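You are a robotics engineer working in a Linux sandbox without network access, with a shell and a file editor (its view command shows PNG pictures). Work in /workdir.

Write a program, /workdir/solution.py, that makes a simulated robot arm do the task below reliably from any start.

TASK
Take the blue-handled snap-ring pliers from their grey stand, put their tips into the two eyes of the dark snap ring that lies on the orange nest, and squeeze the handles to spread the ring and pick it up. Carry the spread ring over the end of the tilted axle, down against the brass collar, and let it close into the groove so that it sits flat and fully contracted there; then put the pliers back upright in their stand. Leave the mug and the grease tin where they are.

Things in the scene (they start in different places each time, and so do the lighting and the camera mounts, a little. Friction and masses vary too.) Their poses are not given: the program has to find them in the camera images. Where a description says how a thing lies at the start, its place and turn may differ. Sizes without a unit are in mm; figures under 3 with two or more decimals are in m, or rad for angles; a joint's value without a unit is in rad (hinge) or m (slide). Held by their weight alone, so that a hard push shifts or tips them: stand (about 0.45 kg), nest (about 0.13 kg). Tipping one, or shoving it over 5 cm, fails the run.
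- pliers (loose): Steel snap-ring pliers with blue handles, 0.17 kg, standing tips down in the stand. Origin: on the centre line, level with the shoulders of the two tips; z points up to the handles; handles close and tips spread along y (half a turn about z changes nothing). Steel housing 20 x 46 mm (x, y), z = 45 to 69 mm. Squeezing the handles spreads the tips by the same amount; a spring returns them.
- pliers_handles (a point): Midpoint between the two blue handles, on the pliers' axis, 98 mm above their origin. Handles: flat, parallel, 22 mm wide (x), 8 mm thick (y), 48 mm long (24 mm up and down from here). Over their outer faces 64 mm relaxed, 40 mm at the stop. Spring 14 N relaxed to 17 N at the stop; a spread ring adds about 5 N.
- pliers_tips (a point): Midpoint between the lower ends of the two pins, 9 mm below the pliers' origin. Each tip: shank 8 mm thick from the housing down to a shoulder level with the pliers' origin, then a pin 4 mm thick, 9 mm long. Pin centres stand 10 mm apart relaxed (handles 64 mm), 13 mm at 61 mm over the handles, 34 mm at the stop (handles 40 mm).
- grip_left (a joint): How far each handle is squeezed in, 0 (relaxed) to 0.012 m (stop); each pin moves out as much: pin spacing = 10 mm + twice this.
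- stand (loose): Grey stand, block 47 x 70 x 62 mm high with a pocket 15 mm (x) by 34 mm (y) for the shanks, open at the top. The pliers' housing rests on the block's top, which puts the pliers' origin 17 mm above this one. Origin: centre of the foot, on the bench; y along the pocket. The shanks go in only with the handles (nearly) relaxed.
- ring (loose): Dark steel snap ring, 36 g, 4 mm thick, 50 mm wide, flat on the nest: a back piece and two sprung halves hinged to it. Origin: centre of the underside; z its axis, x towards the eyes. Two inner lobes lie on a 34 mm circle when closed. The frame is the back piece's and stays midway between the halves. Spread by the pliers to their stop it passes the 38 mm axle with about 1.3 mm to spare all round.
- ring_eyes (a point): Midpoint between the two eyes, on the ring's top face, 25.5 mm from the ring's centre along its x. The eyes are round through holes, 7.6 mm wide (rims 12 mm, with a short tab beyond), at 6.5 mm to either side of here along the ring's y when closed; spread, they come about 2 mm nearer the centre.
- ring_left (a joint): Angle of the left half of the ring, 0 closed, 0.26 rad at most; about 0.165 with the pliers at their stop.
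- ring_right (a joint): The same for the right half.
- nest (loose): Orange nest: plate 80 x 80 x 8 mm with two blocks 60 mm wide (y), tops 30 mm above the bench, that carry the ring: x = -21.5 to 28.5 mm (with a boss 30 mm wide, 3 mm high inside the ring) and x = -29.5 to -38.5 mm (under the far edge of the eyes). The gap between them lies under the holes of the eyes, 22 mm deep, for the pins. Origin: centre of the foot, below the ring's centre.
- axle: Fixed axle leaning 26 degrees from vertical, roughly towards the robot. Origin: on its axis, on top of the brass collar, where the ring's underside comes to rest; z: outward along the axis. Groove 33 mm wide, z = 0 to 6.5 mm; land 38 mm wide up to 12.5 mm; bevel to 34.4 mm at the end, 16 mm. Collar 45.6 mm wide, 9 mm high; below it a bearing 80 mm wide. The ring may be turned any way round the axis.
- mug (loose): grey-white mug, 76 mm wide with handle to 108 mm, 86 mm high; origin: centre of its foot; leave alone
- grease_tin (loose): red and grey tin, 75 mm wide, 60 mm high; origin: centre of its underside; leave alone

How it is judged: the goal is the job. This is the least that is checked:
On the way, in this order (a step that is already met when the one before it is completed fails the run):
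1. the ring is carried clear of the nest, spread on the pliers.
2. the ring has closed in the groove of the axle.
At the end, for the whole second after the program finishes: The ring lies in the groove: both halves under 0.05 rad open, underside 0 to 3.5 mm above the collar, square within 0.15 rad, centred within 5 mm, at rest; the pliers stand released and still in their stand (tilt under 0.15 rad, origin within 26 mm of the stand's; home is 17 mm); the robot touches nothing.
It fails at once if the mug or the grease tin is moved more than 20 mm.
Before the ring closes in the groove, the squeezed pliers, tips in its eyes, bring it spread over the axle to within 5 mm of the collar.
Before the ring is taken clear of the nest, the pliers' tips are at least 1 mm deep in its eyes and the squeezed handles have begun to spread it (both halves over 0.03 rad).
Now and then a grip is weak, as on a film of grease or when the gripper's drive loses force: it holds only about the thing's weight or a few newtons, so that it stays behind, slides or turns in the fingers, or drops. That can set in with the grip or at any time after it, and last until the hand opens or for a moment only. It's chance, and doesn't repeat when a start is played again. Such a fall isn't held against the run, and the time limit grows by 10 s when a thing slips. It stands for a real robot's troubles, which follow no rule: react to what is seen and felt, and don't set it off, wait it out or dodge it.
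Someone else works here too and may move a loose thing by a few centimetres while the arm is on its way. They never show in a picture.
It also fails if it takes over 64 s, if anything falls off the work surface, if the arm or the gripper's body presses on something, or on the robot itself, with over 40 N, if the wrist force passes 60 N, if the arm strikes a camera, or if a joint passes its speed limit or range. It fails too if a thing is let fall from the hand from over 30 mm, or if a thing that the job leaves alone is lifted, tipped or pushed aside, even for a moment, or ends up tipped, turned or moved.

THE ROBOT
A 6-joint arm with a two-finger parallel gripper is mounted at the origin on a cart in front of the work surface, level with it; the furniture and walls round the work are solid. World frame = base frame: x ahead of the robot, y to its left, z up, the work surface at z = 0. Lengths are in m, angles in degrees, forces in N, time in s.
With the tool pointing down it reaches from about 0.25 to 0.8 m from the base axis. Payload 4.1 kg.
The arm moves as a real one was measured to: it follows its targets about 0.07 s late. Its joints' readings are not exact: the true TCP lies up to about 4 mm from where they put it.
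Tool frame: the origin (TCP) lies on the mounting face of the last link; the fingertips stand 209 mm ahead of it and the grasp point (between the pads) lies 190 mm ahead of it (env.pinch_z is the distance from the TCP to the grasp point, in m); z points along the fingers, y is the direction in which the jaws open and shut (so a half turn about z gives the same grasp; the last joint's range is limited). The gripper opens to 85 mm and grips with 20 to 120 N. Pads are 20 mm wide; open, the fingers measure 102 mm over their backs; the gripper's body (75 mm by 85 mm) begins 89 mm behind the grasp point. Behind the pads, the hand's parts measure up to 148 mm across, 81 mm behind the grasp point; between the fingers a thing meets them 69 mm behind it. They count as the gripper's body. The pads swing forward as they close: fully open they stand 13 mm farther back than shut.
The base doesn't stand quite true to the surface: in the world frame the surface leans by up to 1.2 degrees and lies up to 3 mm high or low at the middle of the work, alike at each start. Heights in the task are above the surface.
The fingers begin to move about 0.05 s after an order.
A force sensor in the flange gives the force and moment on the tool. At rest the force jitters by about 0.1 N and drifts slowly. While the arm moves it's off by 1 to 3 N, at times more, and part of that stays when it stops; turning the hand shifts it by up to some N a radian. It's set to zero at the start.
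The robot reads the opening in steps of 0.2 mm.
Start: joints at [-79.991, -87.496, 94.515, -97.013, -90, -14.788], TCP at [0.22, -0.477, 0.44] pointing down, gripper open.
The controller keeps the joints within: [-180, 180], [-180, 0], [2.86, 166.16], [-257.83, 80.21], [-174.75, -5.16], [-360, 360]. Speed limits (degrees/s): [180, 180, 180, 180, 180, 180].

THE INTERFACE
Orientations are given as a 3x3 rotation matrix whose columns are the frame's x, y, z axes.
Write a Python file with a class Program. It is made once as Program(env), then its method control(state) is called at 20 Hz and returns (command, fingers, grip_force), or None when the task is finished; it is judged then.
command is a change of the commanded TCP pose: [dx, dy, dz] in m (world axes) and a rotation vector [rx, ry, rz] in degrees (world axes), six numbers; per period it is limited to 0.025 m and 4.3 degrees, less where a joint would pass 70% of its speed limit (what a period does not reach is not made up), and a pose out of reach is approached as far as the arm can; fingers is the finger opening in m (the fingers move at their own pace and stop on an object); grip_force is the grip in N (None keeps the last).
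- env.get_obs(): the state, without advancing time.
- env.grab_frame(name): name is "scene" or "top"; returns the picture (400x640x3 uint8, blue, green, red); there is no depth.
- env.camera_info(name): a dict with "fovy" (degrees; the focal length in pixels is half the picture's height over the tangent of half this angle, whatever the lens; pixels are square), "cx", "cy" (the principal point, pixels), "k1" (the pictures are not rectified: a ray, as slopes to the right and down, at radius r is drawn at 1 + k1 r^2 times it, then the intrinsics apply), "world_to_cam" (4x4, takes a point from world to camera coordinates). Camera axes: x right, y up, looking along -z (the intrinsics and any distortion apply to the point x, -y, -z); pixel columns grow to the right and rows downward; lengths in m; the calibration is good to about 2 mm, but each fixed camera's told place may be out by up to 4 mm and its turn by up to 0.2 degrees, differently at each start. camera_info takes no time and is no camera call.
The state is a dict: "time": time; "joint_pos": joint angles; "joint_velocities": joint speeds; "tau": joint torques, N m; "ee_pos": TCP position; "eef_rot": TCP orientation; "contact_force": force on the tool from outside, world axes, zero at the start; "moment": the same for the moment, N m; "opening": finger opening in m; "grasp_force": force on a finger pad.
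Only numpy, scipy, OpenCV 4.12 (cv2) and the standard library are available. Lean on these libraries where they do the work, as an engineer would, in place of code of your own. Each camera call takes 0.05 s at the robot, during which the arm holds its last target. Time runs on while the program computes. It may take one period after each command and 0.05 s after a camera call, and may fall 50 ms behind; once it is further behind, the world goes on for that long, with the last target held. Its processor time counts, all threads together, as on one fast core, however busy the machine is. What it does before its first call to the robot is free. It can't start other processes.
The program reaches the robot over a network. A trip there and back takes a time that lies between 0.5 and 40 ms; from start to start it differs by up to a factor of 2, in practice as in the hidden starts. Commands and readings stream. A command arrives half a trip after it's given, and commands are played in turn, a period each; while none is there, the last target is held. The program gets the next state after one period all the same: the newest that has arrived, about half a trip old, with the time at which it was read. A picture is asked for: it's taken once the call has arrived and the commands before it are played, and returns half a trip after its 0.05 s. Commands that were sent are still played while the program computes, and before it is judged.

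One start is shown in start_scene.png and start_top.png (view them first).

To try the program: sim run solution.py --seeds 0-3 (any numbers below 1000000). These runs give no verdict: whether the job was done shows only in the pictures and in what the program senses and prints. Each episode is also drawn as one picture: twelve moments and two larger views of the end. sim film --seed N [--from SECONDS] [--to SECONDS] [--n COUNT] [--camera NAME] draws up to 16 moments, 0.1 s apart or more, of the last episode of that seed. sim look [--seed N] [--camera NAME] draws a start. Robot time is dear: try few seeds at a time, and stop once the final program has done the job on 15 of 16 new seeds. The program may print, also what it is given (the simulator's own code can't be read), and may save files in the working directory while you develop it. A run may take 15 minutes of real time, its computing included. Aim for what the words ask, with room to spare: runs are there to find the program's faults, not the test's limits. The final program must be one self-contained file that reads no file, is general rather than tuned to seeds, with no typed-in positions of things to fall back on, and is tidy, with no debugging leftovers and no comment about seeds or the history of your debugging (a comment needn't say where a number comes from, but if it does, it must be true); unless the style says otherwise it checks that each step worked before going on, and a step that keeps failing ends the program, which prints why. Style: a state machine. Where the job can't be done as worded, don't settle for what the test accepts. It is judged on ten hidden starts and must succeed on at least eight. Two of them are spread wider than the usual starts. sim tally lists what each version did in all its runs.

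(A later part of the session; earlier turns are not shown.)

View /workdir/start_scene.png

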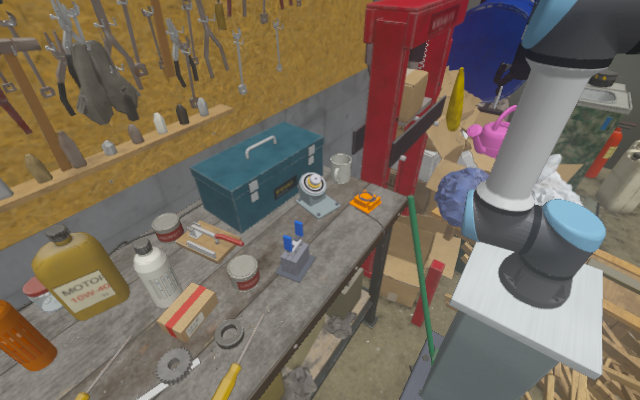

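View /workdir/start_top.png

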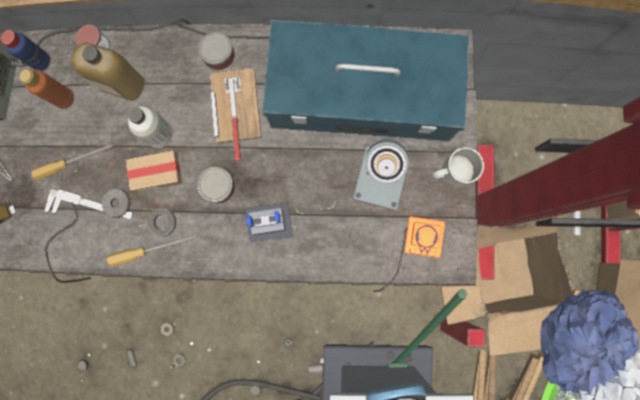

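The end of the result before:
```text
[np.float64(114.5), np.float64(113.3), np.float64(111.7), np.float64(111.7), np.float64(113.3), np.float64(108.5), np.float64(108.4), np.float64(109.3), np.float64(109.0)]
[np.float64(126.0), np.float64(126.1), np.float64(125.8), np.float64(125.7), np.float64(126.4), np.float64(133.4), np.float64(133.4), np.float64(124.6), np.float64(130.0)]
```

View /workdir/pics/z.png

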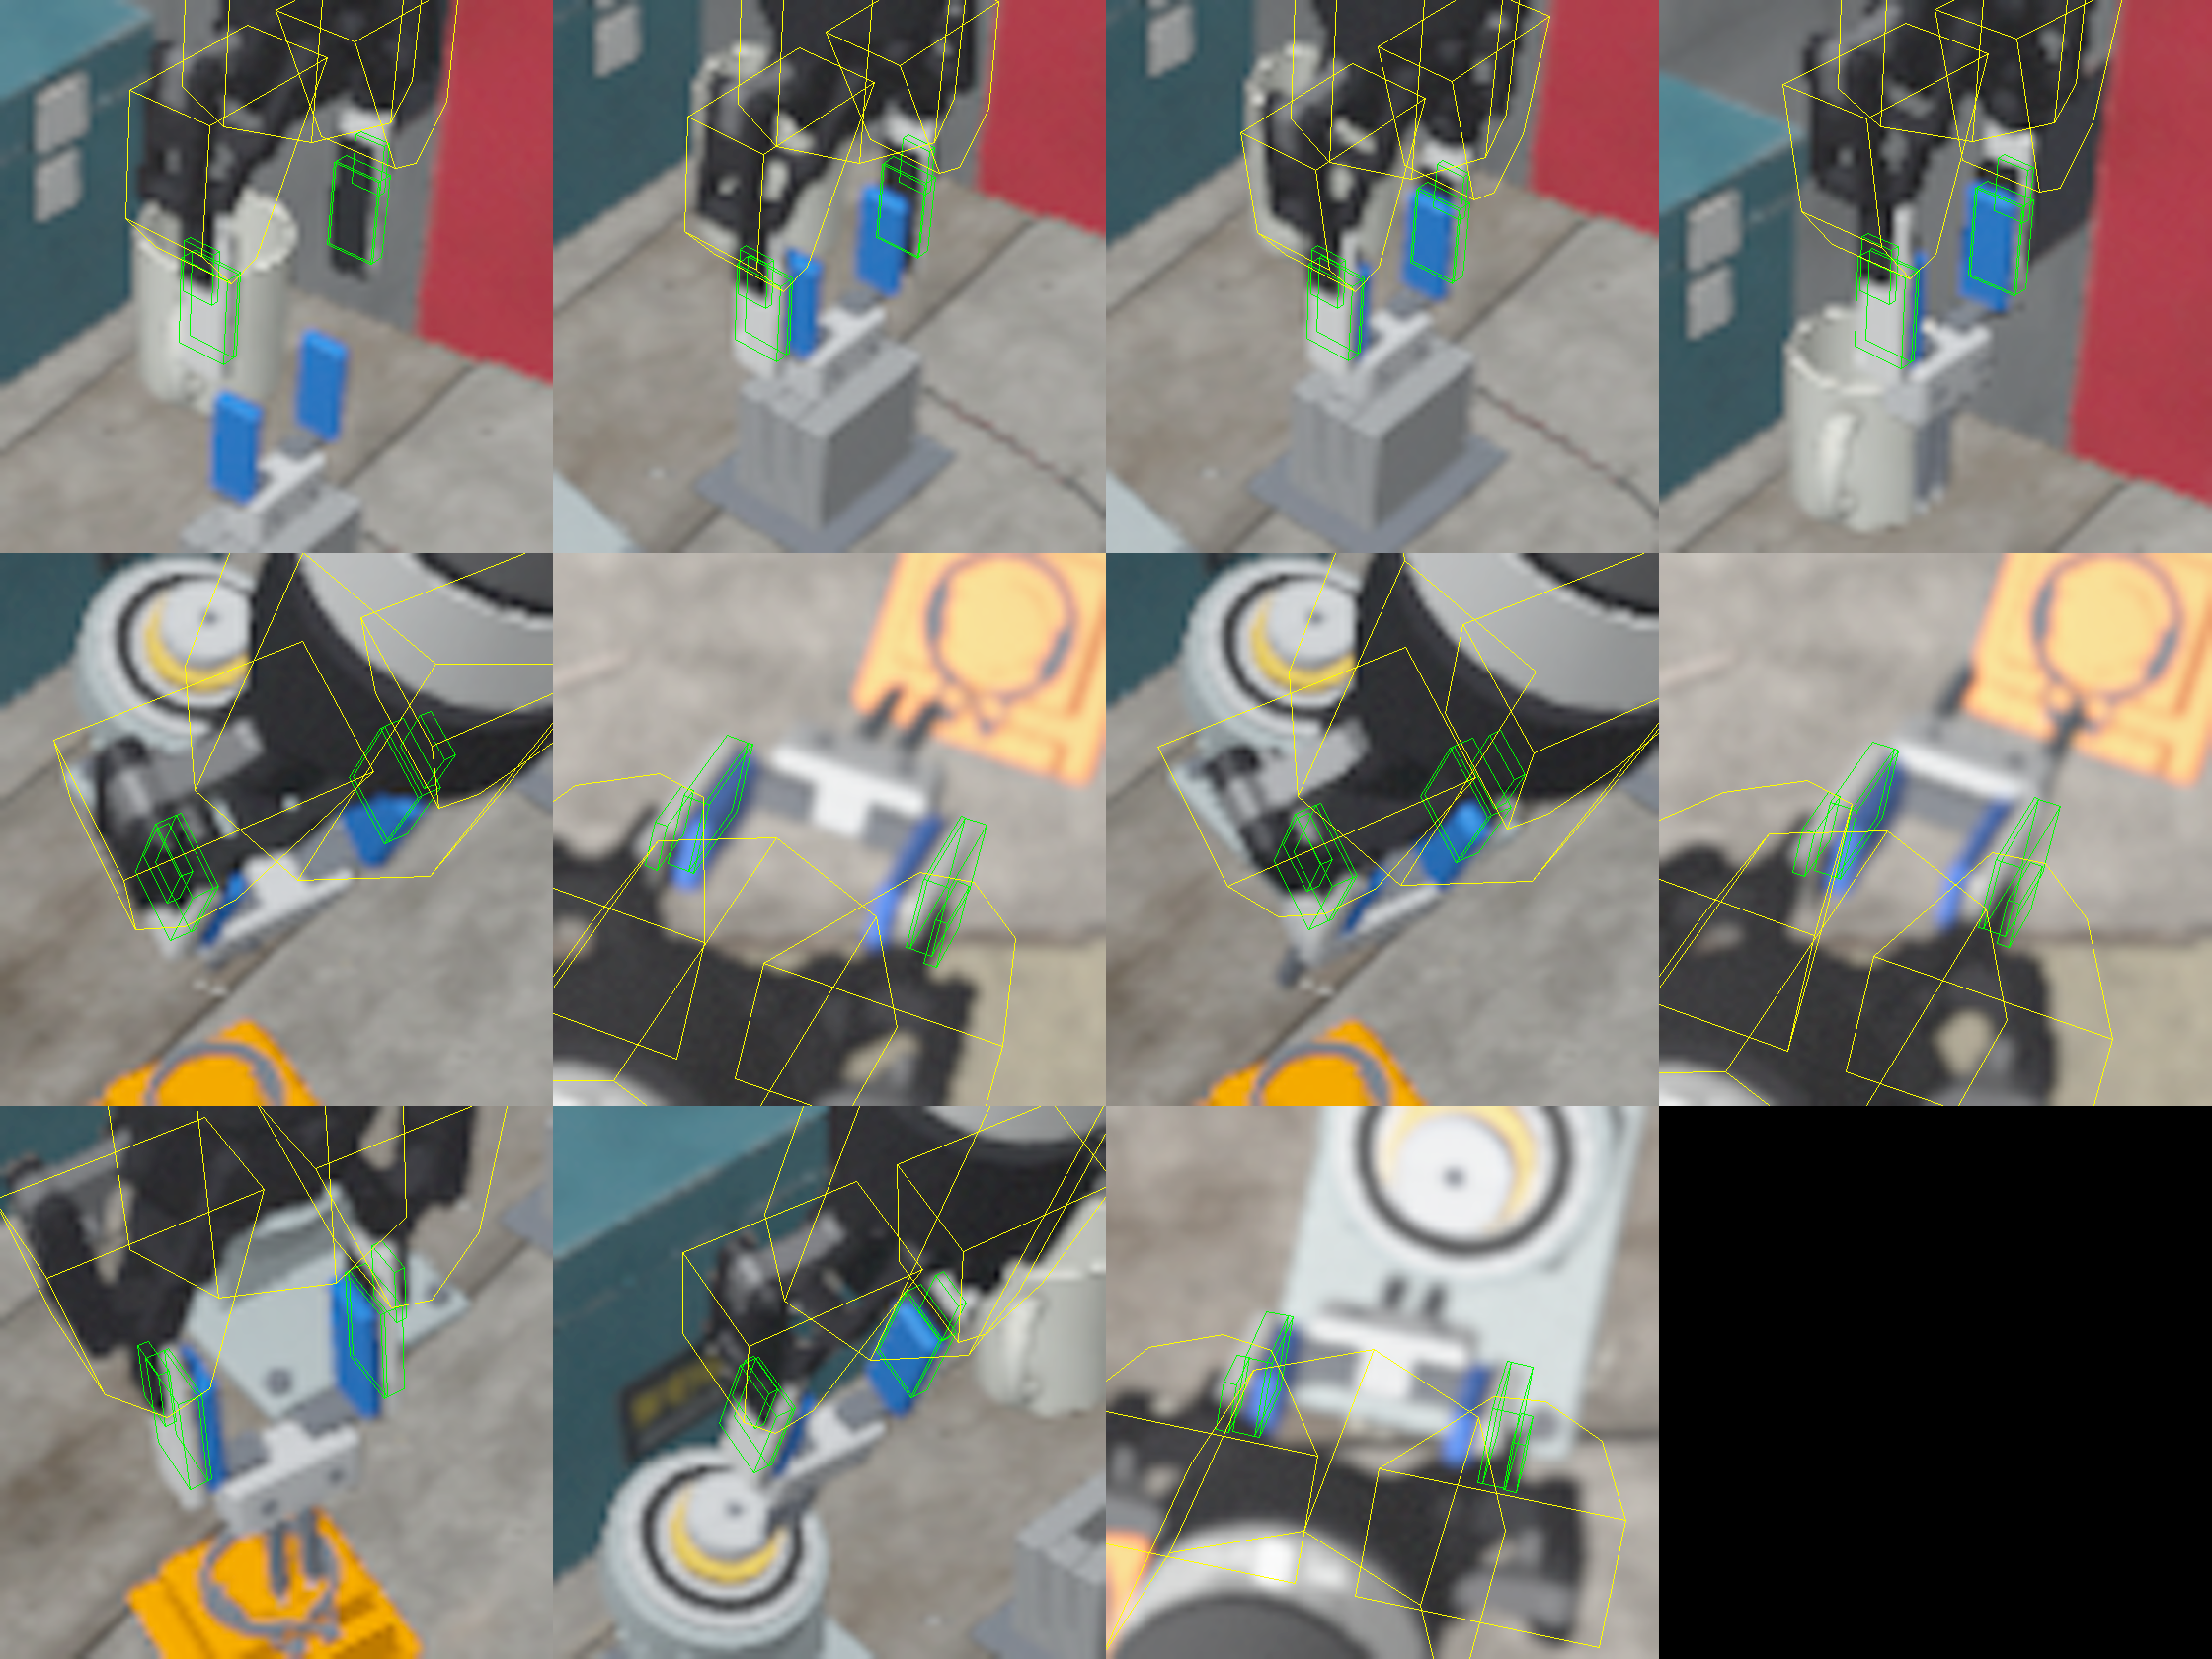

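```bash
cd /workdir; cat > solution.py <<'E'
"""Fit a snap ring into the groove of a tilted axle with snap-ring pliers.

The cameras and the arm are each a few millimetres out, more than the job allows. So the
program fits drawn models of the things, and of its own fingers, to the pictures, and a
Kalman filter turns these sightings into poses and into corrections for cameras and joints.
The last millimetres are done by touch. `Program` is the state machine.

Shapes, finger openings and `shift` are in mm; poses are 4x4 matrices in m.
"""
from collections import Counter, deque, namedtuple
from functools import lru_cache

import cv2
import numpy as np
from numpy.linalg import inv, norm
from scipy.spatial.transform import Rotation

cv2.setNumThreads(1)

MM = 1e-3
DEG = np.pi / 180
PERIOD = 0.05
X, Y, Z = np.eye(3)
SAME = np.eye(4)
PICTURE_SIZE = np.array([640, 400])

OPEN, RELAXED, HOLD, STOP = 85.0, 64.0, 61.0, 40.0  # finger openings
CLAMP = 36.0            # ordered past the pliers' stop, for a firm grip
GRIP_FORCE = 60.0
GRIP_HEIGHT = 95.0      # pads' centre above the pliers' origin
PARKED_HEIGHT = 17.0    # pliers' origin above the stand's
NEST_HEIGHT = 30.0
PIN_LENGTH = 9.0
RING_THICKNESS = 4.0
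EYES_CLOSED, EYES_SPREAD = 25.5, 23.2  # from the ring's centre to the pins
SPREAD_ANGLE = 0.165
AXLE_LENGTH = 16.0
TRAVEL_HEIGHT = 135.0   # pliers' origin above the bench, clear of axle, mug and stand


# ---------------------------------------------------------------- geometry

def pose(position=(0, 0, 0), rotvec=(0, 0, 0)):
    T = np.eye(4)
    T[:3, :3] = cv2.Rodrigues(np.array(rotvec, float))[0]
    T[:3, 3] = position
    return T


def shift(x=0, y=0, z=0):
    return pose(np.array([x, y, z]) * MM)


def turn(axis, angle):
    return pose(rotvec=axis * angle)


def apply(T, points):
    return points @ T[:3, :3].T + T[:3, 3]


def rotvec_of(T):
    return Rotation.from_matrix(T[:3, :3]).as_rotvec()


def offset(frame, T):
    """Where the origin of T lies in the frame, in mm."""
    return (inv(frame) @ T)[:3, 3] / MM


def difference(goal, start):
    """Translation and rotation vector from start to goal, in world axes."""
    return np.r_[goal[:3, 3] - start[:3, 3], rotvec_of(goal @ inv(start))]


def displaced(T, step):
    """The inverse of `difference`."""
    moved = pose(rotvec=step[3:]) @ T
    moved[:3, 3] = T[:3, 3] + step[:3]
    return moved


def flange_pose(joints):
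    """Forward kinematics of the arm, a UR5e."""
    links = [(0.1625, 0, 90), (0, -0.425, 0), (0, -0.3922, 0),
             (0.1333, 0, 90), (0.0997, 0, -90), (0.0996, 0, 0)]
    T = turn(Z, np.pi)
    for angle, (d, a, twist) in zip(joints, links):
        T = T @ turn(Z, angle) @ pose((a, 0, d), X * twist * DEG)
    return T


def pad_setback(opening):
    """How far the pads stand behind their shut position; they swing on 57.5 mm links."""
    return 57.2 - np.sqrt(57.5 ** 2 - (max(opening, STOP) / 2 - 5.7) ** 2)


# ---------------------------------------------------------------- shapes

class Prism:
    """A convex part. Higher layers are drawn over lower ones; like-named faces share a colour."""

    def __init__(self, paint, layer, outline, heights, frame=SAME, taper=1.0):
        outline, n = np.array(outline, float), len(outline)
        corners = np.r_[np.c_[outline, [heights[0]] * n], np.c_[outline * taper, [heights[1]] * n]]
        self.layer = layer
        self.points = apply(frame, corners * MM)
        self.faces = [np.arange(n)[::-1], np.arange(n, 2 * n)]
        self.faces += [np.array([i, (i + 1) % n, (i + 1) % n + n, i + n]) for i in range(n)]
        shades = 8 if n > 8 else 4
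        self.paints = [(paint, side) for side in ["bottom", "top", *(np.arange(n) * shades // n)]]


class Shape:
    """Prisms gathered for drawing; a plain shape has one colour per paint, without shading."""

    def __init__(self, parts, plain=False):
        starts = np.cumsum([0] + [len(part.points) for part in parts])
        self.points = np.vstack([part.points for part in parts])
        self.faces = [face + start for part, start in zip(parts, starts) for face in part.faces]
        a, b, c = self.points[np.array([face[:3] for face in self.faces]).T]
        self.anchors, self.normals = a, np.cross(b - a, c - b)
        counts = [len(part.faces) for part in parts]
        self.layers = np.repeat([part.layer for part in parts], counts)
        self.middles = np.repeat([part.points.mean(0) for part in parts], counts, axis=0)
        numbers = {}
        self.paints = [numbers.setdefault(key[0] if plain else key, len(numbers))
                       for part in parts for key in part.paints]
        self.paint_count = len(numbers)


def circle(radius, count):
    angles = np.arange(count) * 2 * np.pi / count
    return radius * np.c_[np.cos(angles), np.sin(angles)]


def box(paint, layer, xs, ys, zs, frame=SAME):
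    (x0, x1), (y0, y1) = xs, ys
    return Prism(paint, layer, [(x0, y0), (x1, y0), (x1, y1), (x0, y1)], zs, frame)


def disc(paint, layer, radius, zs, frame=SAME, sides=24, taper=1.0):
    return Prism(paint, layer, circle(radius, sides), zs, frame, taper)


def arc(paint, layer, radii, degrees, pieces, zs, frame):
    angles = np.linspace(*sorted(degrees), pieces + 1) * DEG
    rays, (inner, outer) = np.c_[np.cos(angles), np.sin(angles)], radii
    return [Prism(paint, layer, [inner * p, outer * p, outer * q, inner * q], zs, frame)
            for p, q in zip(rays, rays[1:])]


BOTH_SIDES = (SAME, turn(Z, np.pi))


@lru_cache
def ring_shape(angle):
    parts, zs = [], (0, RING_THICKNESS)
    for side in (-1, 1):
        half = shift(-25) @ turn(Z, side * angle) @ shift(25)
        eye = half @ shift(EYES_CLOSED, side * 6.5)
        parts += arc("steel", 10, (22, 24.4), (side * 27, side * 180), 8, zs, half)
        parts += arc("steel", 10, (18, 22), (side * 58, side * 106), 2, zs, half)
        parts += arc("steel", 10, (4.1, 6), (0, 360), 8, zs, eye)
        parts.append(box("steel", 10, (5, 8.8), (-2, 2), zs, eye))
    return Shape(parts, plain=True)


@lru_cache
def pliers_shape(opening, with_tips=True):
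    squeeze, parts = (RELAXED - opening) / 2, []
    for side in BOTH_SIDES:
        tip, handle = shift(y=side[1, 1] * (5 + squeeze)), shift(y=side[1, 1] * (28 - squeeze))
        lever = shift(y=side[1, 1] * (18.25 - squeeze))
        parts += [box("lever", 14, (-6, 6), (-9.75, 9.75), (70, 75), lever),
                  box("handle", 15, (-11, 11), (-4, 4), (74, 122), handle)]
        if with_tips:
            parts += [disc("pin", 9, 2, (-PIN_LENGTH, 0), tip, 8), disc("shank", 12, 4, (0, 45), tip, 8)]
    return Shape(parts + [box("housing", 13, (-10, 10), (-23, 23), (45, 69))])


@lru_cache
def fingers_shape(opening):
    """Origin between the pads, z towards the wrist."""
    parts = []
    for i, side in enumerate(BOTH_SIDES):
        face = side @ shift(y=opening / 2)
        parts += [box(("pad", i), 15, (-10, 10), (0, 1.3), (-19, 19), face),
                  box(("finger", i), 15, (-11, 11), (1.3, 7.5), (-19, 19), face),
                  box(("finger", i), 16, (-11, 11), (1.3, 7.5), (19, 42), face),
                  box(("link", i), 16, (-7, 7), (7.5, 13), (13, 48), face)]
    return Shape(parts)


@lru_cache
def hand_shape(opening):
    """A rough hull of knuckles, body and wrist: all that is needed is what they hide."""
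    half, on_edge = opening / 2, turn(Z, np.pi / 2) @ turn(X, np.pi / 2)
    outline = [(half - 2, 38), (half + 28, 38), (66, 100), (8, 100)]
    parts = [Prism("hand", 17, outline, (-16, 16), side @ on_edge) for side in BOTH_SIDES]
    return Shape(parts + [disc("hand", 17, 42, (85, 200), sides=12),
                          disc("hand", 17, 55, (200, 350), sides=12)], plain=True)


AXLE_ON_MOUNT = shift(z=85.2) @ turn(Y, 26 * DEG)


def axle_end(frame):
    return [disc("land", 11, 19, (6.5, 12.5), frame),
            disc("bevel", 11.1, 19, (12.5, AXLE_LENGTH), frame, taper=17.2 / 19),
            disc("centre hole", 11.2, 3.5, (15.95, AXLE_LENGTH), frame, 8)]


MOUNT = Shape([box("plate", 0, (-41, 75), (-49.3, 49.3), (4, 8)),
               *(disc("bolt", 1, 5.9, (8, 11.6), shift(x, y), 8) for x in (-33, 67) for y in (-40, 40)),
               box("post", 2, (-40.5, 17.5), (-33.5, 33.5), (8, 55)),
               disc("housing", 3, 46.2, (-19, -15.6), AXLE_ON_MOUNT),
               disc("race", 4, 40.6, (-8.8, -8.7), AXLE_ON_MOUNT),
               disc("seal", 5, 33.8, (-8.8, -8.7), AXLE_ON_MOUNT),
               disc("race", 6, 27.9, (-8.8, -8.7), AXLE_ON_MOUNT),
               disc("collar", 7, 22.8, (-9, 0), AXLE_ON_MOUNT),
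               disc("groove", 8, 16.5, (0, 6.5), AXLE_ON_MOUNT),
               *axle_end(AXLE_ON_MOUNT)])
AXLE_END = Shape(axle_end(SAME))
STAND = Shape([box("foot", 0, (-37.5, 37.5), (-47.3, 47.3), (4, 7.7)),
               box("block", 1, (-23.5, 23.5), (-35, 35), (7.7, 62)),
               box("pocket", 2, (-7.5, 7.5), (-17, 17), (61.9, 62))])
# The nest's frame is turned so that x points to the ring's eyes, like the ring's own.
NEST = Shape([box("plate", 0, (-40, 40), (-40, 40), (4.3, 8)),
              box("block", 1, (-28.5, 21.5), (-30, 30), (8, NEST_HEIGHT)),
              box("block", 1, (29.5, 38.5), (-30, 30), (8, NEST_HEIGHT)),
              disc("boss", 2, 15, (NEST_HEIGHT, 33), sides=16)])


# ---------------------------------------------------------------- fitting shapes to pictures

class Camera:
    def __init__(self, info, blur):
        self.focal = PICTURE_SIZE[1] / 2 / np.tan(info["fovy"] * DEG / 2)
        self.centre = np.array([info["cx"], info["cy"]])
        self.k1 = info["k1"]
        self.told_pose = inv(info["world_to_cam"])
        self.blur = blur

    def project(self, points):
        """Pixels of points given in the camera's frame."""
        right, down = points[..., 0] / -points[..., 2], points[..., 1] / points[..., 2]
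        scale = self.focal * (1 + self.k1 * (right ** 2 + down ** 2))
        return self.centre + np.stack([right * scale, down * scale], -1)


def blurred(image, sigma):
    return cv2.GaussianBlur(image, (0, 0), sigma).reshape(image.shape)


class Window:
    """A patch of a picture. A layout is a list of shapes with their poses in the camera's frame."""
    FINE = 5      # samples along a pixel
    MARGIN = 7

    def __init__(self, camera, picture, backdrop, layout, hidden):
        self.camera = camera
        pixels = np.vstack([camera.project(apply(T, shape.points)) for shape, T in layout])
        self.corner = np.clip(pixels.min(0) - self.MARGIN, 0, PICTURE_SIZE - 10).astype(int)
        end = np.clip(pixels.max(0) + self.MARGIN, self.corner + 10, PICTURE_SIZE).astype(int)
        area = np.s_[self.corner[1]:end[1], self.corner[0]:end[0]]
        self.seen = picture[area]
        self.backdrop = 0 * self.seen if backdrop is None else backdrop[area]
        self.width, self.height = end - self.corner
        rows, columns = np.indices((self.height * self.FINE, self.width * self.FINE)) // self.FINE
        self.pixel_of_sample = rows * self.width + columns
        self.visible = cv2.erode(self.cover(hidden)[..., 0], None) > 0.9

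    def cover(self, layout):
        """The share of each pixel that each paint covers; paint 0 is the background."""
        polygons, count = [], 1
        for shape, T in layout:
            eye = -T[:3, 3] @ T[:3, :3]
            pixels = self.camera.project(apply(T, shape.points)) - self.corner
            pixels = np.round(((pixels + 0.5) * self.FINE - 0.5) * 16).astype(np.int32)
            distance = norm(shape.middles - eye, axis=1)
            facing = ((eye - shape.anchors) * shape.normals).sum(1) > 0
            polygons += [(shape.layers[i], -distance[i], count + shape.paints[i], pixels[shape.faces[i]])
                         for i in np.flatnonzero(facing)]
            count += shape.paint_count
        labels = np.zeros(self.pixel_of_sample.shape, np.uint8)
        for _, _, label, corners in sorted(polygons, key=lambda polygon: polygon[:2]):
            cv2.fillConvexPoly(labels, corners, label, shift=4)
        samples = np.bincount((self.pixel_of_sample * count + labels).ravel(),
                              minlength=self.width * self.height * count)
        return samples.reshape(self.height, self.width, count).astype(np.float32) / self.FINE ** 2

    def painter(self, cover, weight):
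        """Solve for the colours that explain the patch best; returns a function that paints a cover."""
        soft = blurred(cover, self.camera.blur)
        bare = ((soft[..., 0] > 0.97) & self.visible)[..., None].astype(np.float32) + 1e-6
        background = self.backdrop + blurred((self.seen - self.backdrop) * bare, 1.2) / blurred(bare, 1.2)
        shares = soft[..., 1:].reshape(self.width * self.height, -1)
        wanted = (self.seen - soft[..., :1] * background).reshape(-1, 3)
        weighted = shares.T * weight.ravel()
        rough = weighted @ self.seen.reshape(-1, 3) / (weighted.sum(1, keepdims=True) + 1e-3)
        colours = np.linalg.solve(weighted @ shares + 0.1 * np.eye(len(rough)), weighted @ wanted + 0.1 * rough)
        palette = np.block([[np.zeros(3), 1], [colours.clip(0, 300), np.zeros((len(colours), 1))]]).astype(np.float32)

        def paint(other):
            layers = blurred(other @ palette, self.camera.blur)
            return layers[..., :3] + layers[..., 3:] * background
        return paint

    def fit(self, layout_at, count, blurs):
        """Robust Gauss-Newton, coarse to fine, on parameters scaled to about half a pixel each.

        Returns the parameters, their covariance and the misfit in grey levels."""
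        x, weight = np.zeros(count), self.visible.astype(np.float32)
        for sigma in blurs:
            jacobian = None
            for _ in range(6):
                cover = self.cover(layout_at(x))
                paint = self.painter(cover, weight)
                if jacobian is None:
                    changes = (self.cover(layout_at(x + e)) - self.cover(layout_at(x - e)) for e in np.eye(count))
                    jacobian = np.array([blurred(paint(change), sigma).ravel() / 2 for change in changes])
                error = blurred((self.seen - paint(cover)) * self.visible[..., None], sigma)
                squares = (error ** 2).mean(-1)
                weight = self.visible / (1 + squares / 18 ** 2)
                weighted = jacobian * np.repeat(weight.ravel(), 3)
                curvature = weighted @ jacobian.T + 30 * np.eye(count)
                step = np.linalg.solve(curvature, weighted @ error.ravel())
                x += step
                if np.abs(step).max() < 0.15 * sigma:
                    break
        inside = (1 - cover[..., 0]) * self.visible + 1e-6
        misfit = np.sqrt(np.average(squares, weights=inside))
        return x, inv(curvature) * (4 * max(misfit, 5)) ** 2, misfit


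def orange(colour):
    blue, green, red = np.moveaxis(colour, -1, 0)
    return np.minimum(green - blue, red - green).clip(0, 70)


def blue(colour):
    return (colour[..., 0] - np.maximum(colour[..., 1], colour[..., 2]) - 15).clip(0, 50)


def grey(colour):
    return colour.mean(-1)


def probes(*groups):
    """Rows of x, y, z (m) and weight, from groups of (outline, height, total weight)."""
    return np.array([(x * MM, y * MM, z * MM, weight / len(outline))
                     for outline, z, weight in groups for x, y in outline])


HANDLE_SPOTS = [(x, y) for x in (-6, 6) for y in (-28, 28)]
PLIERS_PROBES = probes((HANDLE_SPOTS, 135, 1), (HANDLE_SPOTS, 100, 1))
NEST_PROBES = probes(([(x, y) for x in (-35, 35) for y in (-35, 35)], 8, 1), (circle(8, 4), 33, 1),
                     (circle(52, 4), 8, -1))
SEAL_SPOTS = circle(1, 12) * (0.9, 1)
MOUNT_PROBES = np.vstack([np.c_[apply(AXLE_ON_MOUNT, ring[:, :3]), ring[:, 3]] for ring in
                          [probes((circle(31, 12), -9, -2), (circle(38, 12), -9, 1), (circle(10, 4), 16, 1))]]
                         + [probes(([(67, -40), (67, 40)], 11, -0.5),
                                   ([(67, -28), (67, 28), (54, -42), (54, 42)], 8, 0.5))])


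# ---------------------------------------------------------------- estimation

class Belief:
    """Kalman filter over named poses, each a nominal pose with a small six-number correction."""

    def __init__(self):
        self.nominal, self.slots = {}, {}
        self.x, self.covariance = np.zeros(0), np.zeros((0, 0))

    def __getitem__(self, name):
        correction = self.x[self.slots[name]]
        return self.nominal[name] @ pose(correction[:3], correction[3:])

    def reset(self, name, nominal, sigmas):
        if name not in self.slots:
            self.slots[name] = slice(len(self.x), len(self.x) + 6)
            self.x, self.covariance = np.pad(self.x, (0, 6)), np.pad(self.covariance, (0, 6))
        slot = self.slots[name]
        self.nominal[name] = nominal
        self.x[slot] = self.covariance[slot] = self.covariance[:, slot] = 0
        self.loosen(name, sigmas)

    def loosen(self, name, sigmas):
        slot = self.slots[name]
        self.covariance[slot, slot] += np.diag(np.square(sigmas))

    def update(self, residual, noise, gate=np.inf):
        """Learn that residual() is zero, unless that lies more than `gate` standard deviations out."""
        error = residual()
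        jacobian = np.zeros((len(error), len(self.x)))
        for i in np.flatnonzero(np.diag(self.covariance)):
            self.x[i] += 1e-5
            jacobian[:, i] = (residual() - error) / 1e-5
            self.x[i] -= 1e-5
        information = inv(jacobian @ self.covariance @ jacobian.T + noise)
        if error @ information @ error > gate ** 2:
            return False
        gain = self.covariance @ jacobian.T @ information
        self.x -= gain @ error
        keep = np.eye(len(self.x)) - gain @ jacobian
        self.covariance = keep @ self.covariance @ keep.T + gain @ noise @ gain.T
        return True


def doubt(mm=(0, 0, 0), degrees=(0, 0, 0)):
    return np.r_[np.multiply(mm, MM), np.multiply(degrees, DEG)]


# A shape to fit: where() is its believed pose. The fit slides it across the line of sight
# and turns it about `axes` through the point `height` mm up its z axis.
Body = namedtuple("Body", "shape where height axes")
Sighting = namedtuple("Sighting", "residual noise misfit")


class Failure(Exception):
    """The job cannot go on."""


class World:
    """What the program knows of the bench, and the looks that keep it up to date."""

    def __init__(self, env, arm):
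        self.env, self.arm = env, arm
        self.cameras = {"top": Camera(env.camera_info("top"), blur=0.85),
                        "scene": Camera(env.camera_info("scene"), blur=0.45)}
        self.pictures, self.first_pictures = {}, {}
        self.belief = belief = Belief()
        for name, camera in self.cameras.items():
            belief.reset(name, camera.told_pose, doubt([2.6] * 3, [0.12] * 3))
        belief.reset("joints", SAME, [0.1 * DEG] * 6)
        belief.reset("bench", BENCH, doubt((0, 0, 1.5), (0.25, 0.25, 0)))

    def stand(self):
        return self.belief["bench"] @ self.belief["stand"]

    def parked_pliers(self):
        return self.stand() @ self.belief["parked"]

    def nest(self):
        return self.belief["bench"] @ self.belief["nest"]

    def lying_ring(self):
        return self.nest() @ self.belief["ring"]

    def mount(self):
        return self.belief["bench"] @ self.belief["mount"]

    def axle(self):
        return self.mount() @ AXLE_ON_MOUNT

    def arm_error(self):
        """Takes the TCP pose that the robot reports to the true one, near the present joint angles."""
        joints = self.arm.state["joint_pos"] * DEG
        return flange_pose(joints + self.belief.x[self.belief.slots["joints"]]) @ inv(flange_pose(joints))

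    def pads(self):
        return self.arm_error() @ self.arm.tcp @ self.arm.pads_on_tcp(self.arm.opening)

    def held_pliers(self):
        return self.pads() @ self.belief["grip"]

    def held_ring(self):
        return self.held_pliers() @ self.belief["hang"]

    def tcp_for_pads(self, pads, opening):
        return inv(self.arm_error()) @ pads @ inv(self.arm.pads_on_tcp(opening))

    def tcp_for_pliers(self, pliers):
        return self.tcp_for_pads(pliers @ inv(self.belief["grip"]), self.arm.opening)

    def photograph(self, *views):
        for view in views:
            self.pictures[view] = self.env.grab_frame(view).astype(np.float32)
            self.first_pictures.setdefault(view, self.pictures[view])

    def backdrop(self, view):
        """The picture without the arm, at the present exposure."""
        first, now = self.first_pictures[view], self.pictures[view]
        return first * np.median((now[::8, ::8] + 1) / (first[::8, ::8] + 1), axis=(0, 1))

    def sample(self, view, image, points):
        """The image's values where a 2-D array of world points is seen."""
        pixels = self.cameras[view].project(apply(inv(self.belief[view]), points))
        return cv2.remap(image, pixels.astype(np.float32), None, cv2.INTER_LINEAR)

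    def search(self, score, points, around, reach, step, yaws):
        """The pose on the bench, from a grid round `around`, at which the points score best."""
        xs, ys = (np.arange(-r, r + 1, step) * MM for r in reach)
        grid = np.stack(np.meshgrid(xs, ys, [0]), -1).reshape(-1, 1, 3)
        bench, results = self.belief["bench"], []
        for yaw in yaws:
            turned = around @ turn(Z, yaw * DEG)
            scores = score(apply(bench @ turned, points) + grid @ bench[:3, :3].T)
            results.append((scores.max(), pose(grid[scores.argmax(), 0]) @ turned))
        return max(results, key=lambda result: result[0])

    def find(self, name, views, feature, spots, least, around, reach, yaws):
        """Rough pose on the bench of a thing that shows the feature at the weighted spots."""
        maps = {view: blurred(feature(self.pictures[view]), 0.8) for view in views}

        def score(points):
            return sum(self.sample(view, maps[view], points) @ spots[:, 3] for view in views) / len(views)
        _, found = self.search(score, spots[:, :3], around, reach, 6, yaws)
        best, found = self.search(score, spots[:, :3], found, (12, 12), 2, range(-45, 46, 3))
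        if best < least:
            raise Failure(f"cannot see the {name}")
        return found

    def sight(self, view, bodies, hidden=(), on_backdrop=False, blurs=(1.2, 0.4)):
        """Fit the bodies to the latest picture, leaving out what the hidden shapes cover."""
        camera, to_camera = self.cameras[view], inv(self.belief[view])
        starts = [to_camera @ body.where() @ shift(z=body.height) for body in bodies]
        scales = [np.array([-0.5 * T[2, 3] / camera.focal] * 2 + [1.5 * DEG] * len(body.axes))
                  for body, T in zip(bodies, starts)]
        cuts = np.cumsum([len(scale) for scale in scales])

        def pivots(x):
            moves = [part * scale for part, scale in zip(np.split(x, cuts), scales)]
            return [pose((*move[:2], 0)) @ T @ pose(rotvec=move[2:] @ np.reshape(body.axes, (-1, 3)))
                    for body, T, move in zip(bodies, starts, moves)]

        def layout_at(x):
            return [(body.shape, T @ shift(z=-body.height)) for body, T in zip(bodies, pivots(x))]

        window = Window(camera, self.pictures[view], self.backdrop(view) if on_backdrop else None,
                        layout_at(np.zeros(cuts[-1])), [(shape, to_camera @ T) for shape, T in hidden])
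        fitted, covariance, misfit = window.fit(layout_at, cuts[-1], blurs)
        found = pivots(fitted)

        def residual():
            parts = []
            for body, seen, scale in zip(bodies, found, scales):
                believed = inv(self.belief[view]) @ body.where() @ shift(z=body.height)
                across = believed[:2, 3] * seen[2, 3] / believed[2, 3] - seen[:2, 3]
                twist = np.reshape(body.axes, (-1, 3)) @ rotvec_of(inv(seen) @ believed)
                parts.append(np.r_[across, twist] / scale)
            return np.concatenate(parts)
        return Sighting(residual, covariance + 0.2 ** 2 * np.eye(cuts[-1]), misfit)

    def learn(self, sighting, gate=np.inf):
        return self.belief.update(sighting.residual, sighting.noise, gate)

    def feel_height(self, thing, frame, height):
        """Learn from a touch that thing() lies `height` mm up the z axis of frame()."""
        self.belief.update(lambda: offset(frame(), thing())[2:] - height, np.array([[0.3 ** 2]]))

    def stand_bodies(self, with_pliers):
        pliers = Body(pliers_shape(RELAXED, False), self.parked_pliers, 90, [Z])
        return [Body(STAND, self.stand, 45, [Z])] + [pliers] * with_pliers

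    def nest_bodies(self):
        return [Body(NEST, self.nest, 15, [Z]), Body(ring_shape(0), self.lying_ring, 2, [Z])]

    def gap(self):
        return max(round(self.arm.opening), STOP)

    def hand_layout(self, with_pliers):
        layout = [(hand_shape(self.gap()), self.pads()), (fingers_shape(self.gap()), self.pads())]
        if with_pliers:
            layout.append((pliers_shape(self.gap()), self.held_pliers()))
        return layout

    def place_stand(self, found):
        self.belief.reset("stand", found, doubt((10, 10, 0.1), (0, 0, 10)))
        self.belief.reset("parked", shift(z=PARKED_HEIGHT), doubt((2, 3, 0.1), (0, 0, 4)))

    def place_nest(self, found):
        self.belief.reset("nest", found, doubt((10, 10, 0.1), (0, 0, 10)))
        self.belief.reset("ring", shift(z=NEST_HEIGHT), doubt((0.5, 0.5, 0), (0, 0, 1)))

    def survey(self):
        """Find stand, nest and axle in both cameras while the arm is out of the way."""
        views = ("top", "scene")
        self.photograph(*views)
        facing, reach = turn(Z, np.pi), (180, 360)
        stand = self.find("pliers", views, blue, PLIERS_PROBES, 30, facing, reach, range(-80, 81, 20))
        nest = self.find("nest", views, orange, NEST_PROBES, 40, facing, reach, (-30, 0, 30))
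        mount = self.find("axle", ["top"], grey, MOUNT_PROBES, 60, facing, reach, (-25, 0, 25))
        self.place_stand(stand)
        self.belief.reset("mount", mount, doubt((10, 10, 1), (0, 0, 10)))

        def misfit(candidate):
            self.place_nest(candidate)
            return self.sight("top", [Body(NEST_WITH_RING, self.nest, 20, [Z])], blurs=(0.5,)).misfit
        self.place_nest(min((nest @ turn(Z, i * np.pi / 2) for i in range(4)), key=misfit))

        groups = [self.nest_bodies(), self.stand_bodies(True), [Body(MOUNT, self.mount, 75, [Z])]]
        for view in views:
            groups.sort(key=lambda group: norm(offset(self.belief[view], group[0].where())))
            nearer = []
            for group in groups:
                self.learn(self.sight(view, group, nearer))
                nearer += [(body.shape, body.where()) for body in group]
        self.first_pliers = (pliers_shape(RELAXED, False), self.parked_pliers())
        self.stand_colours = self.sample("scene", self.pictures["scene"], apply(self.stand(), STAND_SPOTS)[None])

    def follow(self, name, found, place, bodies, hidden):
        """Check a loose thing against its rough new pose; returns how far it has moved, in mm."""
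        before = self.belief[name]
        if norm(offset(before, found)) < 8 and norm(rotvec_of(inv(before) @ found)) < 12 * DEG:
            if self.learn(self.sight("scene", bodies, hidden), gate=5):
                return 0
            found = before
        place(found)
        self.learn(self.sight("scene", bodies, hidden, blurs=(1.5, 0.8, 0.4)))
        return norm(offset(before, self.belief[name])) + 40 * norm(rotvec_of(inv(before) @ self.belief[name]))

    def follow_parked_pliers(self):
        found = self.find("pliers", ["scene"], blue, PLIERS_PROBES, 20, self.belief["stand"], (72, 72), (-20, 0, 20))
        return self.follow("stand", found, self.place_stand, self.stand_bodies(True), self.hand_layout(False))

    def follow_nest(self):
        found = self.find("nest", ["scene"], orange, NEST_PROBES, 40, self.belief["nest"], (72, 72), [0])
        return self.follow("nest", found, self.place_nest, self.nest_bodies(), self.hand_layout(True))

    def follow_empty_stand(self):
        picture = self.pictures["scene"]
        colours = self.stand_colours * self.backdrop("scene").mean() / self.first_pictures["scene"].mean()

        def score(points):
            return -np.abs(self.sample("scene", picture, points) - colours).sum(-1).clip(0, 60).mean(-1)
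        _, found = self.search(score, STAND_SPOTS, self.belief["stand"], (72, 72), 4, [0])
        _, found = self.search(score, STAND_SPOTS, found, (8, 8), 2, range(-30, 31, 5))
        return self.follow("stand", found, self.place_stand, self.stand_bodies(False), self.hand_layout(True))

    def sight_hand(self, view, held, blurs=(1.2, 0.4)):
        fingers = Body(fingers_shape(self.gap()), self.pads, 0, [])
        hidden = [(hand_shape(self.gap()), self.pads()), self.first_pliers]
        if not held:
            hidden.append((pliers_shape(RELAXED, False), self.parked_pliers()))
        sighting = self.sight(view, [fingers, *held], hidden, True, blurs)
        sighting.noise[:2, :2] += 0.5 ** 2 * np.eye(2)  # the fingers' model is only rough
        return sighting

    def watch_fingers(self):
        self.learn(self.sight_hand("scene", [], (2, 1.2, 0.4)), gate=4)

    def watch_pliers(self, views, with_ring=False):
        self.belief.loosen("grip", doubt((0.15, 0.05, 0.2), (0, 0.2, 0)))
        held = [Body(pliers_shape(self.gap()), self.held_pliers, 60, [Y])]
        if with_ring:
            held.append(Body(ring_shape(SPREAD_ANGLE), self.held_ring, 2, [Y]))
        for view in views:
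            self.learn(self.sight_hand(view, held))


BENCH = pose((0.55, 0.16, 0.0), np.array([-0.7, 0.4, 0]) * DEG)
STAND_SPOTS = np.array([(x, y, z) for x in np.linspace(-20, 20, 5) for y in np.linspace(-31, 31, 7)
                        for z in (12, 32, 50, 62) if abs(x) > 15 or abs(y) > 25]
                       + [(x, y, 8) for x in np.linspace(-32, 32, 5) for y in np.linspace(-42, 42, 7)
                          if abs(x) > 30 or abs(y) > 40]) * MM
NEST_WITH_RING = None


# ---------------------------------------------------------------- motion

class Arm:
    """The robot's readings and targets. Its motions are generators that yield once a period."""

    def __init__(self, env):
        self.pinch = env.pinch_z / MM
        self.wrenches = deque(maxlen=4)
        self.read(env.get_obs())
        self.target = self.sent = self.tcp
        self.fingers = OPEN

    def read(self, state):
        self.state = state
        self.tcp = pose(state["ee_pos"])
        self.tcp[:3, :3] = state["eef_rot"]
        self.opening = state["opening"] / MM
        self.wrenches.append(np.r_[state["contact_force"], state["moment"]])

    def command(self):
        step, self.sent = difference(self.target, self.sent), self.target
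        return np.r_[step[:3], step[3:] / DEG], self.fingers * MM, GRIP_FORCE

    def pads_on_tcp(self, opening):
        return shift(z=self.pinch - pad_setback(opening)) @ turn(Y, np.pi)

    def wait(self, seconds=0.25):
        for _ in range(round(seconds / PERIOD)):
            yield

    def move(self, *goals, speed=0.4, acceleration=1.2):
        """Run through the TCP poses, rounding the corners, and come to rest."""
        start = self.target
        legs = [difference(b, a) for a, b in zip((start, *goals), goals)]
        lengths = np.array([max(norm(leg[:3]), 0.35 * norm(leg[3:])) for leg in legs])
        durations = np.maximum(np.pi / 2 * lengths / speed, np.pi * np.sqrt(lengths / 2 / acceleration)) + PERIOD
        overlaps = 0.35 * np.minimum(durations[:-1], durations[1:])
        begins = np.r_[0, np.cumsum(durations[:-1] - overlaps)]
        for time in np.arange(PERIOD, begins[-1] + durations[-1] + PERIOD, PERIOD):
            self.target = start
            for leg, phase in zip(legs, np.clip((time - begins) / durations, 0, 1)):
                self.target = displaced(self.target, leg * (1 - np.cos(np.pi * phase)) / 2)
            yield
        yield from self.wait()

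    def squeeze(self, opening, rate):
        """Move the fingers at `rate` mm/s while the arm makes up for the swing of the pads.

        Returns the openings and pad forces met on the way."""
        pads, record = self.target @ self.pads_on_tcp(self.fingers), []
        steps = int(abs(opening - self.fingers) / rate / PERIOD) + 1
        for self.fingers in [*np.linspace(self.fingers, opening, steps + 1)[1:], *[opening] * 4]:
            self.target = pads @ inv(self.pads_on_tcp(self.fingers))
            yield
            record.append((self.opening, self.state["grasp_force"]))
        return np.array(record)

    def advance(self, distance, speed, limit, give=0.0):
        """Go up to `distance` mm along `speed` (mm/s) until `limit` N resist; returns whether they did.

        Side forces at the tips, read from the moment, move the hand `give` mm/s per N."""
        rest, direction = np.mean(self.wrenches, axis=0), speed / norm(speed)
        steps = max(int(np.ceil(distance / norm(speed) / PERIOD)), 1)
        for i in range(steps + 3):
            force, moment = np.split(self.wrenches[-1] - rest, 2)
            if -force @ direction > limit:
                lead = (self.target[:3, 3] - self.tcp[:3, 3]) @ direction
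                self.target = pose(-direction * lead) @ self.target
                yield from self.wait()
                return True
            side = np.cross(moment, direction) / 0.38
            side *= max(0, 1 - 0.15 / (norm(side) + 1e-9))
            step = direction * distance / steps * (i < steps) + np.clip(give * side, -6, 6) * PERIOD
            self.target = pose(step * MM) @ self.target
            yield
        return False


# ---------------------------------------------------------------- the job

class Program:
    """State machine: each state is a generator that yields once a period and returns the next state."""
    MAX_VISITS = 6

    def __init__(self, env):
        self.arm = Arm(env)
        self.world = World(env, self.arm)
        self.machine = self.run()

    def control(self, state):
        self.arm.read(state)
        try:
            next(self.machine)
        except StopIteration:
            return None
        return self.arm.command()

    def run(self):
        state, visits = self.survey, Counter()
        try:
            while state:
                visits[state] += 1
                if visits[state] > self.MAX_VISITS:
                    raise Failure("it keeps failing")
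                state = yield from state()
        except Failure as failure:
            print(f"Stopped in {state.__name__}: {failure}")

    def carry(self, *goals, **pace):
        """Take the held pliers through these poses."""
        yield from self.arm.move(*map(self.world.tcp_for_pliers, goals), **pace)

    def raised(self, pliers):
        rise = TRAVEL_HEIGHT - offset(self.world.belief["bench"], pliers)[2]
        return shift(z=max(rise, 0)) @ pliers

    def viewpoint(self):
        """In front of the axle and leaning like it, the pliers show in both cameras."""
        return self.world.axle() @ shift(62, 0, 80)

    def grasp_pose(self, above=0):
        return self.world.tcp_for_pads(self.world.parked_pliers() @ shift(z=GRIP_HEIGHT + above), OPEN)

    def survey(self):
        self.world.survey()
        goal = self.grasp_pose(above=65)
        halfway = displaced(self.arm.target, difference(goal, self.arm.target) * (0.35, 0.6, 0.3, 0.6, 0.6, 0.6))
        yield from self.arm.move(goal)
        return self.reach_for_pliers

    def reach_for_pliers(self):
        world = self.world
        world.photograph("scene")
        world.follow_parked_pliers()
        world.watch_fingers()
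        yield from self.arm.move(self.grasp_pose(above=55), self.grasp_pose())
        return self.take_pliers

    def take_pliers(self):
        world, arm = self.world, self.arm
        yield from arm.squeeze(HOLD, rate=35)
        world.belief.reset("grip", shift(z=-GRIP_HEIGHT), doubt((3, 0.2, 2), (0.15, 1.5, 0.2)))
        yield from self.carry(self.raised(world.held_pliers()), self.viewpoint())
        return self.inspect_pliers

    def inspect_pliers(self):
        world = self.world
        world.photograph("top", "scene")
        world.watch_pliers(["top", "scene"])
        goal = self.over_eyes(25)
        yield from self.carry(self.raised(goal), goal)
        return self.enter_eyes

    def over_eyes(self, clearance):
        return self.world.lying_ring() @ shift(EYES_CLOSED, 0, RING_THICKNESS + PIN_LENGTH + clearance)

    def enter_eyes(self):
        world, arm = self.world, self.arm
        world.photograph("scene")
        world.follow_nest()
        world.watch_pliers(["scene"])
        yield from self.carry(self.over_eyes(3))
        touched = yield from arm.advance(15, -8 * world.lying_ring()[:3, 2], limit=2.5, give=2)
        height = offset(world.lying_ring(), world.held_pliers())[2] - RING_THICKNESS
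        if not touched or height > 2.5:
            yield from self.carry(self.over_eyes(25))
            return self.enter_eyes
        world.feel_height(world.held_pliers, world.lying_ring, RING_THICKNESS)
        return self.spread_ring

    def spread_ring(self):
        world, arm = self.world, self.arm
        arm.target = shift(z=0.2) @ arm.target
        yield from arm.squeeze(CLAMP, rate=25)
        world.belief.reset("hang", shift(-EYES_SPREAD, 0, -RING_THICKNESS - 0.2), doubt((0.5, 0.4, 1), (0.5, 2, 0.5)))
        yield from self.carry(self.raised(world.held_pliers()), self.viewpoint())
        return self.inspect_ring

    def inspect_ring(self):
        world = self.world
        world.photograph("top", "scene")
        world.watch_pliers(["top", "scene"], with_ring=True)
        yield from self.carry(self.over_axle(40), self.over_axle(AXLE_LENGTH + 5))
        return self.seat_ring

    def over_axle(self, height):
        return self.world.axle() @ shift(z=height) @ inv(self.world.belief["hang"])

    def seat_ring(self):
        world, arm = self.world, self.arm
        world.photograph("top", "scene")
        world.watch_pliers(["top", "scene"], with_ring=True)
        yield from self.carry(self.over_axle(AXLE_LENGTH + 2))
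        yield from arm.advance(AXLE_LENGTH + 4, -8 * world.axle()[:3, 2], limit=4, give=2)
        return self.release_ring

    def release_ring(self):
        world, arm = self.world, self.arm
        yield from arm.squeeze(HOLD, rate=25)
        yield from self.carry(world.held_pliers() @ shift(z=14), speed=0.03)
        goal = world.stand() @ shift(z=62 + PIN_LENGTH + 25)
        yield from self.carry(world.held_pliers() @ shift(z=55), self.raised(goal), goal)
        return self.park_pliers

    def park_pliers(self):
        world, arm = self.world, self.arm
        world.photograph("scene", "top")
        world.follow_empty_stand()
        world.watch_pliers(["scene"])
        down = -world.stand()[:3, 2]
        yield from self.carry(world.stand() @ shift(z=62 + PIN_LENGTH + 4))
        yield from arm.advance(54, 40 * down, limit=5, give=2)
        yield from arm.advance(8, 8 * down, limit=2.5)
        yield from arm.squeeze(OPEN, rate=50)
        yield from arm.move(shift(z=70) @ arm.target)
        return None
E
python3 - <<'E'
s=open('solution.py').read()
s=s.replace('''@lru_cache
def ring_shape(angle):
    parts, zs = [], (0, RING_THICKNESS)
    for side in (-1, 1):
        half = shift(-25)''','''def ring_parts(angle, frame):
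    parts, zs = [], (0, RING_THICKNESS)
    for side in (-1, 1):
        half = frame @ shift(-25)''').replace('''zs, eye))
    return Shape(parts, plain=True)
''','''zs, eye))
    return parts


@lru_cache
def ring_shape(angle):
    return Shape(ring_parts(angle, SAME))
''')
s=s.replace('''; a plain shape has one colour per paint, without shading."""

    def __init__(self, parts, plain=False):''','''."""
    UNSHADED = ("steel", "hand")

    def __init__(self, parts):''').replace("key[0] if plain else key","key[0] if key[0] in self.UNSHADED else key").replace("], plain=True)","])")
s=s.replace('''NEST = Shape([box("plate"''','''NEST_PARTS = [box("plate"''').replace('''33), sides=16)])
''','''33), sides=16)]
NEST = Shape(NEST_PARTS)
NEST_WITH_RING = Shape(NEST_PARTS + ring_parts(0, shift(z=NEST_HEIGHT)))
''').replace("NEST_WITH_RING = None\n","").replace("SEAL_SPOTS = circle(1, 12) * (0.9, 1)\n","")
open('solution.py','w').write(s)
E
cat > devtail.py <<'E'

# ---- dev wrapper
import pickle, time, copy, inspect, traceback, functools
np.set_printoptions(precision=2,suppress=True,linewidth=200)
_L=dict(log=[],tiles=[],pics=[],txt=[]); _S={'tag':'','p':None}
def _say(*a):
    _L['txt'].append('%5.1f '%_S['p'].arm.state['time']+' '.join(str(x) for x in a))
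_print=print
def print(*a): _say('PRINT',*a); _print(*a)
_fit=Window.fit
def fit(s,layout_at,count,blurs):
    t=time.process_time(); r=_fit(s,layout_at,count,blurs); t=time.process_time()-t
    c=s.cover(layout_at(r[0])); d=s.painter(c,s.visible.astype(np.float32))(c)*(.4+.6*s.visible[...,None])
    _L['tiles'].append((_S['tag'],s.seen.astype(np.uint8),d.clip(0,255).astype(np.uint8)))
    _say('   fit#%d'%(len(_L['tiles'])-1),'top' if s.camera.blur>.6 else 'scn',r[0],'sd',np.sqrt(np.diag(r[1])),'mis',np.array(r[2:]),'%.2fs'%t); return r
Window.fit=fit
_up=Belief.update
def up(s,res,noise,gate=np.inf):
    a=res(); r=_up(s,res,noise,gate); _L['txt'][-1]+=(' | %s'%a if len(a)==1 else '')+' -> %s %s'%(res(),'' if r else 'GATED'); return r
Belief.update=up
_se=World.search
def se(s,*a):
    t=time.process_time(); r=_se(s,*a); _say('   search %.1f'%r[0],r[1][:3,3]*1e3,'%.0f'%(np.arctan2(r[1][1,0],r[1][0,0])/DEG),'%.2fs'%(time.process_time()-t)); return r
World.search=se
_ph=World.photograph
def ph(s,*v):
    _ph(s,*v); _L['pics'].append((_S['tag'],s.arm.state,{k:s.pictures[k].astype(np.uint8) for k in v},copy.deepcopy(s.belief.__dict__)))
World.photograph=ph
def _six(T): return np.r_[T[:3,3]*1e3,rotvec_of(T)/DEG]
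_adv=Arm.advance
def adv(s,*a,**k):
    r=yield from _adv(s,*a,**k); w=_S['p'].world; t=_S['tag']
    if 'grip' in w.belief.slots:
        _say('  ADV',r,_six(inv(w.lying_ring())@w.held_pliers()) if 'eyes' in t else _six(inv(w.axle())@w.held_ring()) if 'seat' in t or 'release' in t else _six(inv(w.stand())@w.held_pliers()))
    return r
Arm.advance=adv
def _wrap(n,f):
    @functools.wraps(f)
    def g(s):
        _S['tag']=n; b=s.world.belief
        _say('STATE',n,*[(k+str(_six(b[k]))) for k in('grip','hang') if k in b.slots])
        return (yield from f(s))
    return g
for _n,_f in list(vars(Program).items()):
    if inspect.isgeneratorfunction(_f) and _n!='run' and len(inspect.signature(_f).parameters)==1: setattr(Program,_n,_wrap(_n,_f))
_P=Program
class Program(_P):
    def control(s,st):
        _S['p']=s
        try: r=_P.control(s,st)
        except Exception: print(traceback.format_exc()); r=None
        if r is not None and '_hook' in globals(): r=_hook(s,st,r)
        _L['log'].append((_S['tag'],st,s.arm.target,s.arm.fingers))
        if r is None or len(_L['log'])%100==0:
            e=s.world.env; b=s.world.belief; key='%.6f'%e.camera_info('top')['world_to_cam'][0][3]
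            if r is None:
                _S['tag']='end'; s.world.photograph('top','scene')
                _say('END bench',_six(b['bench']),'joints',b.x[b.slots['joints']]/DEG,'mount',_six(b['mount'])[:3] if 'mount' in b.slots else '')
            if 'info' not in _L: _print('KEY',key)
            _L['info']={n:e.camera_info(n) for n in('top','scene')}
            pickle.dump(_L,open('data/k_%s.pkl'%key,'wb'))
        return r
E
cat > go.py <<'E'
import sys,subprocess,re,os,pickle
extra=open(sys.argv[2]).read() if len(sys.argv)>2 else ''
open('dev.py','w').write(open('solution.py').read()+open('devtail.py').read()+extra)
o=subprocess.run(['sim','run','dev.py','--seeds',sys.argv[1]],capture_output=True,text=True);o=o.stdout+o.stderr
for l in o.splitlines():
    m=re.match(r'seed (\d+):',l)
    if m:seed=m[1]
    if 'KEY' in l: os.replace('data/k_%s.pkl'%l.split()[1],f'data/r{seed}.pkl')
    elif 'printed:' not in l: print(l)
E
cat > show.py <<'E'
import sys,pickle,cv2,numpy as np
np.set_printoptions(precision=2,suppress=True,linewidth=200)
L=pickle.load(open(f'data/r{sys.argv[1]}.pkl','rb'));m=sys.argv[2]
if m=='t':print('\n'.join(L['txt']))
if m=='s':print('\n'.join(l for l in L['txt'] if ('fit#' not in l or 'GATED' in l) and 'search' not in l))
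if m=='f':
    for tag,st,c,w in L['log']:
        if float(sys.argv[3])<=st['time']<=float(sys.argv[4]):print(tag[:9],'%.2f'%st['time'],st['ee_pos']*1e3,np.round(st['contact_force'],1),st['moment'],'%.1f %.1f %.1f'%(w,st['opening']*1e3,st['grasp_force']))
if m=='i':
    T=[]
    for k,(tag,a,b) in enumerate(L['tiles']):
        if k<int(sys.argv[3]) or (len(sys.argv)>4 and k>int(sys.argv[4])):continue
        im=np.hstack([a,b]);s=min(480/im.shape[1],300/im.shape[0]);im=cv2.resize(im,None,fx=s,fy=s,interpolation=cv2.INTER_CUBIC)[:300,:480]
        o=np.zeros((300,480,3),np.uint8);o[:im.shape[0],:im.shape[1]]=im;cv2.putText(o,f'{k} {tag}',(3,14),0,.5,(0,255,0));T.append(o)
    T+=[T[0]*0]*(-len(T)%4);cv2.imwrite('pics/z.png',np.vstack([np.hstack(T[i:i+4]) for i in range(0,len(T),4)]))
E
python3 go.py 2; python3 show.py 2 t; python3 show.py 2 i 4
```

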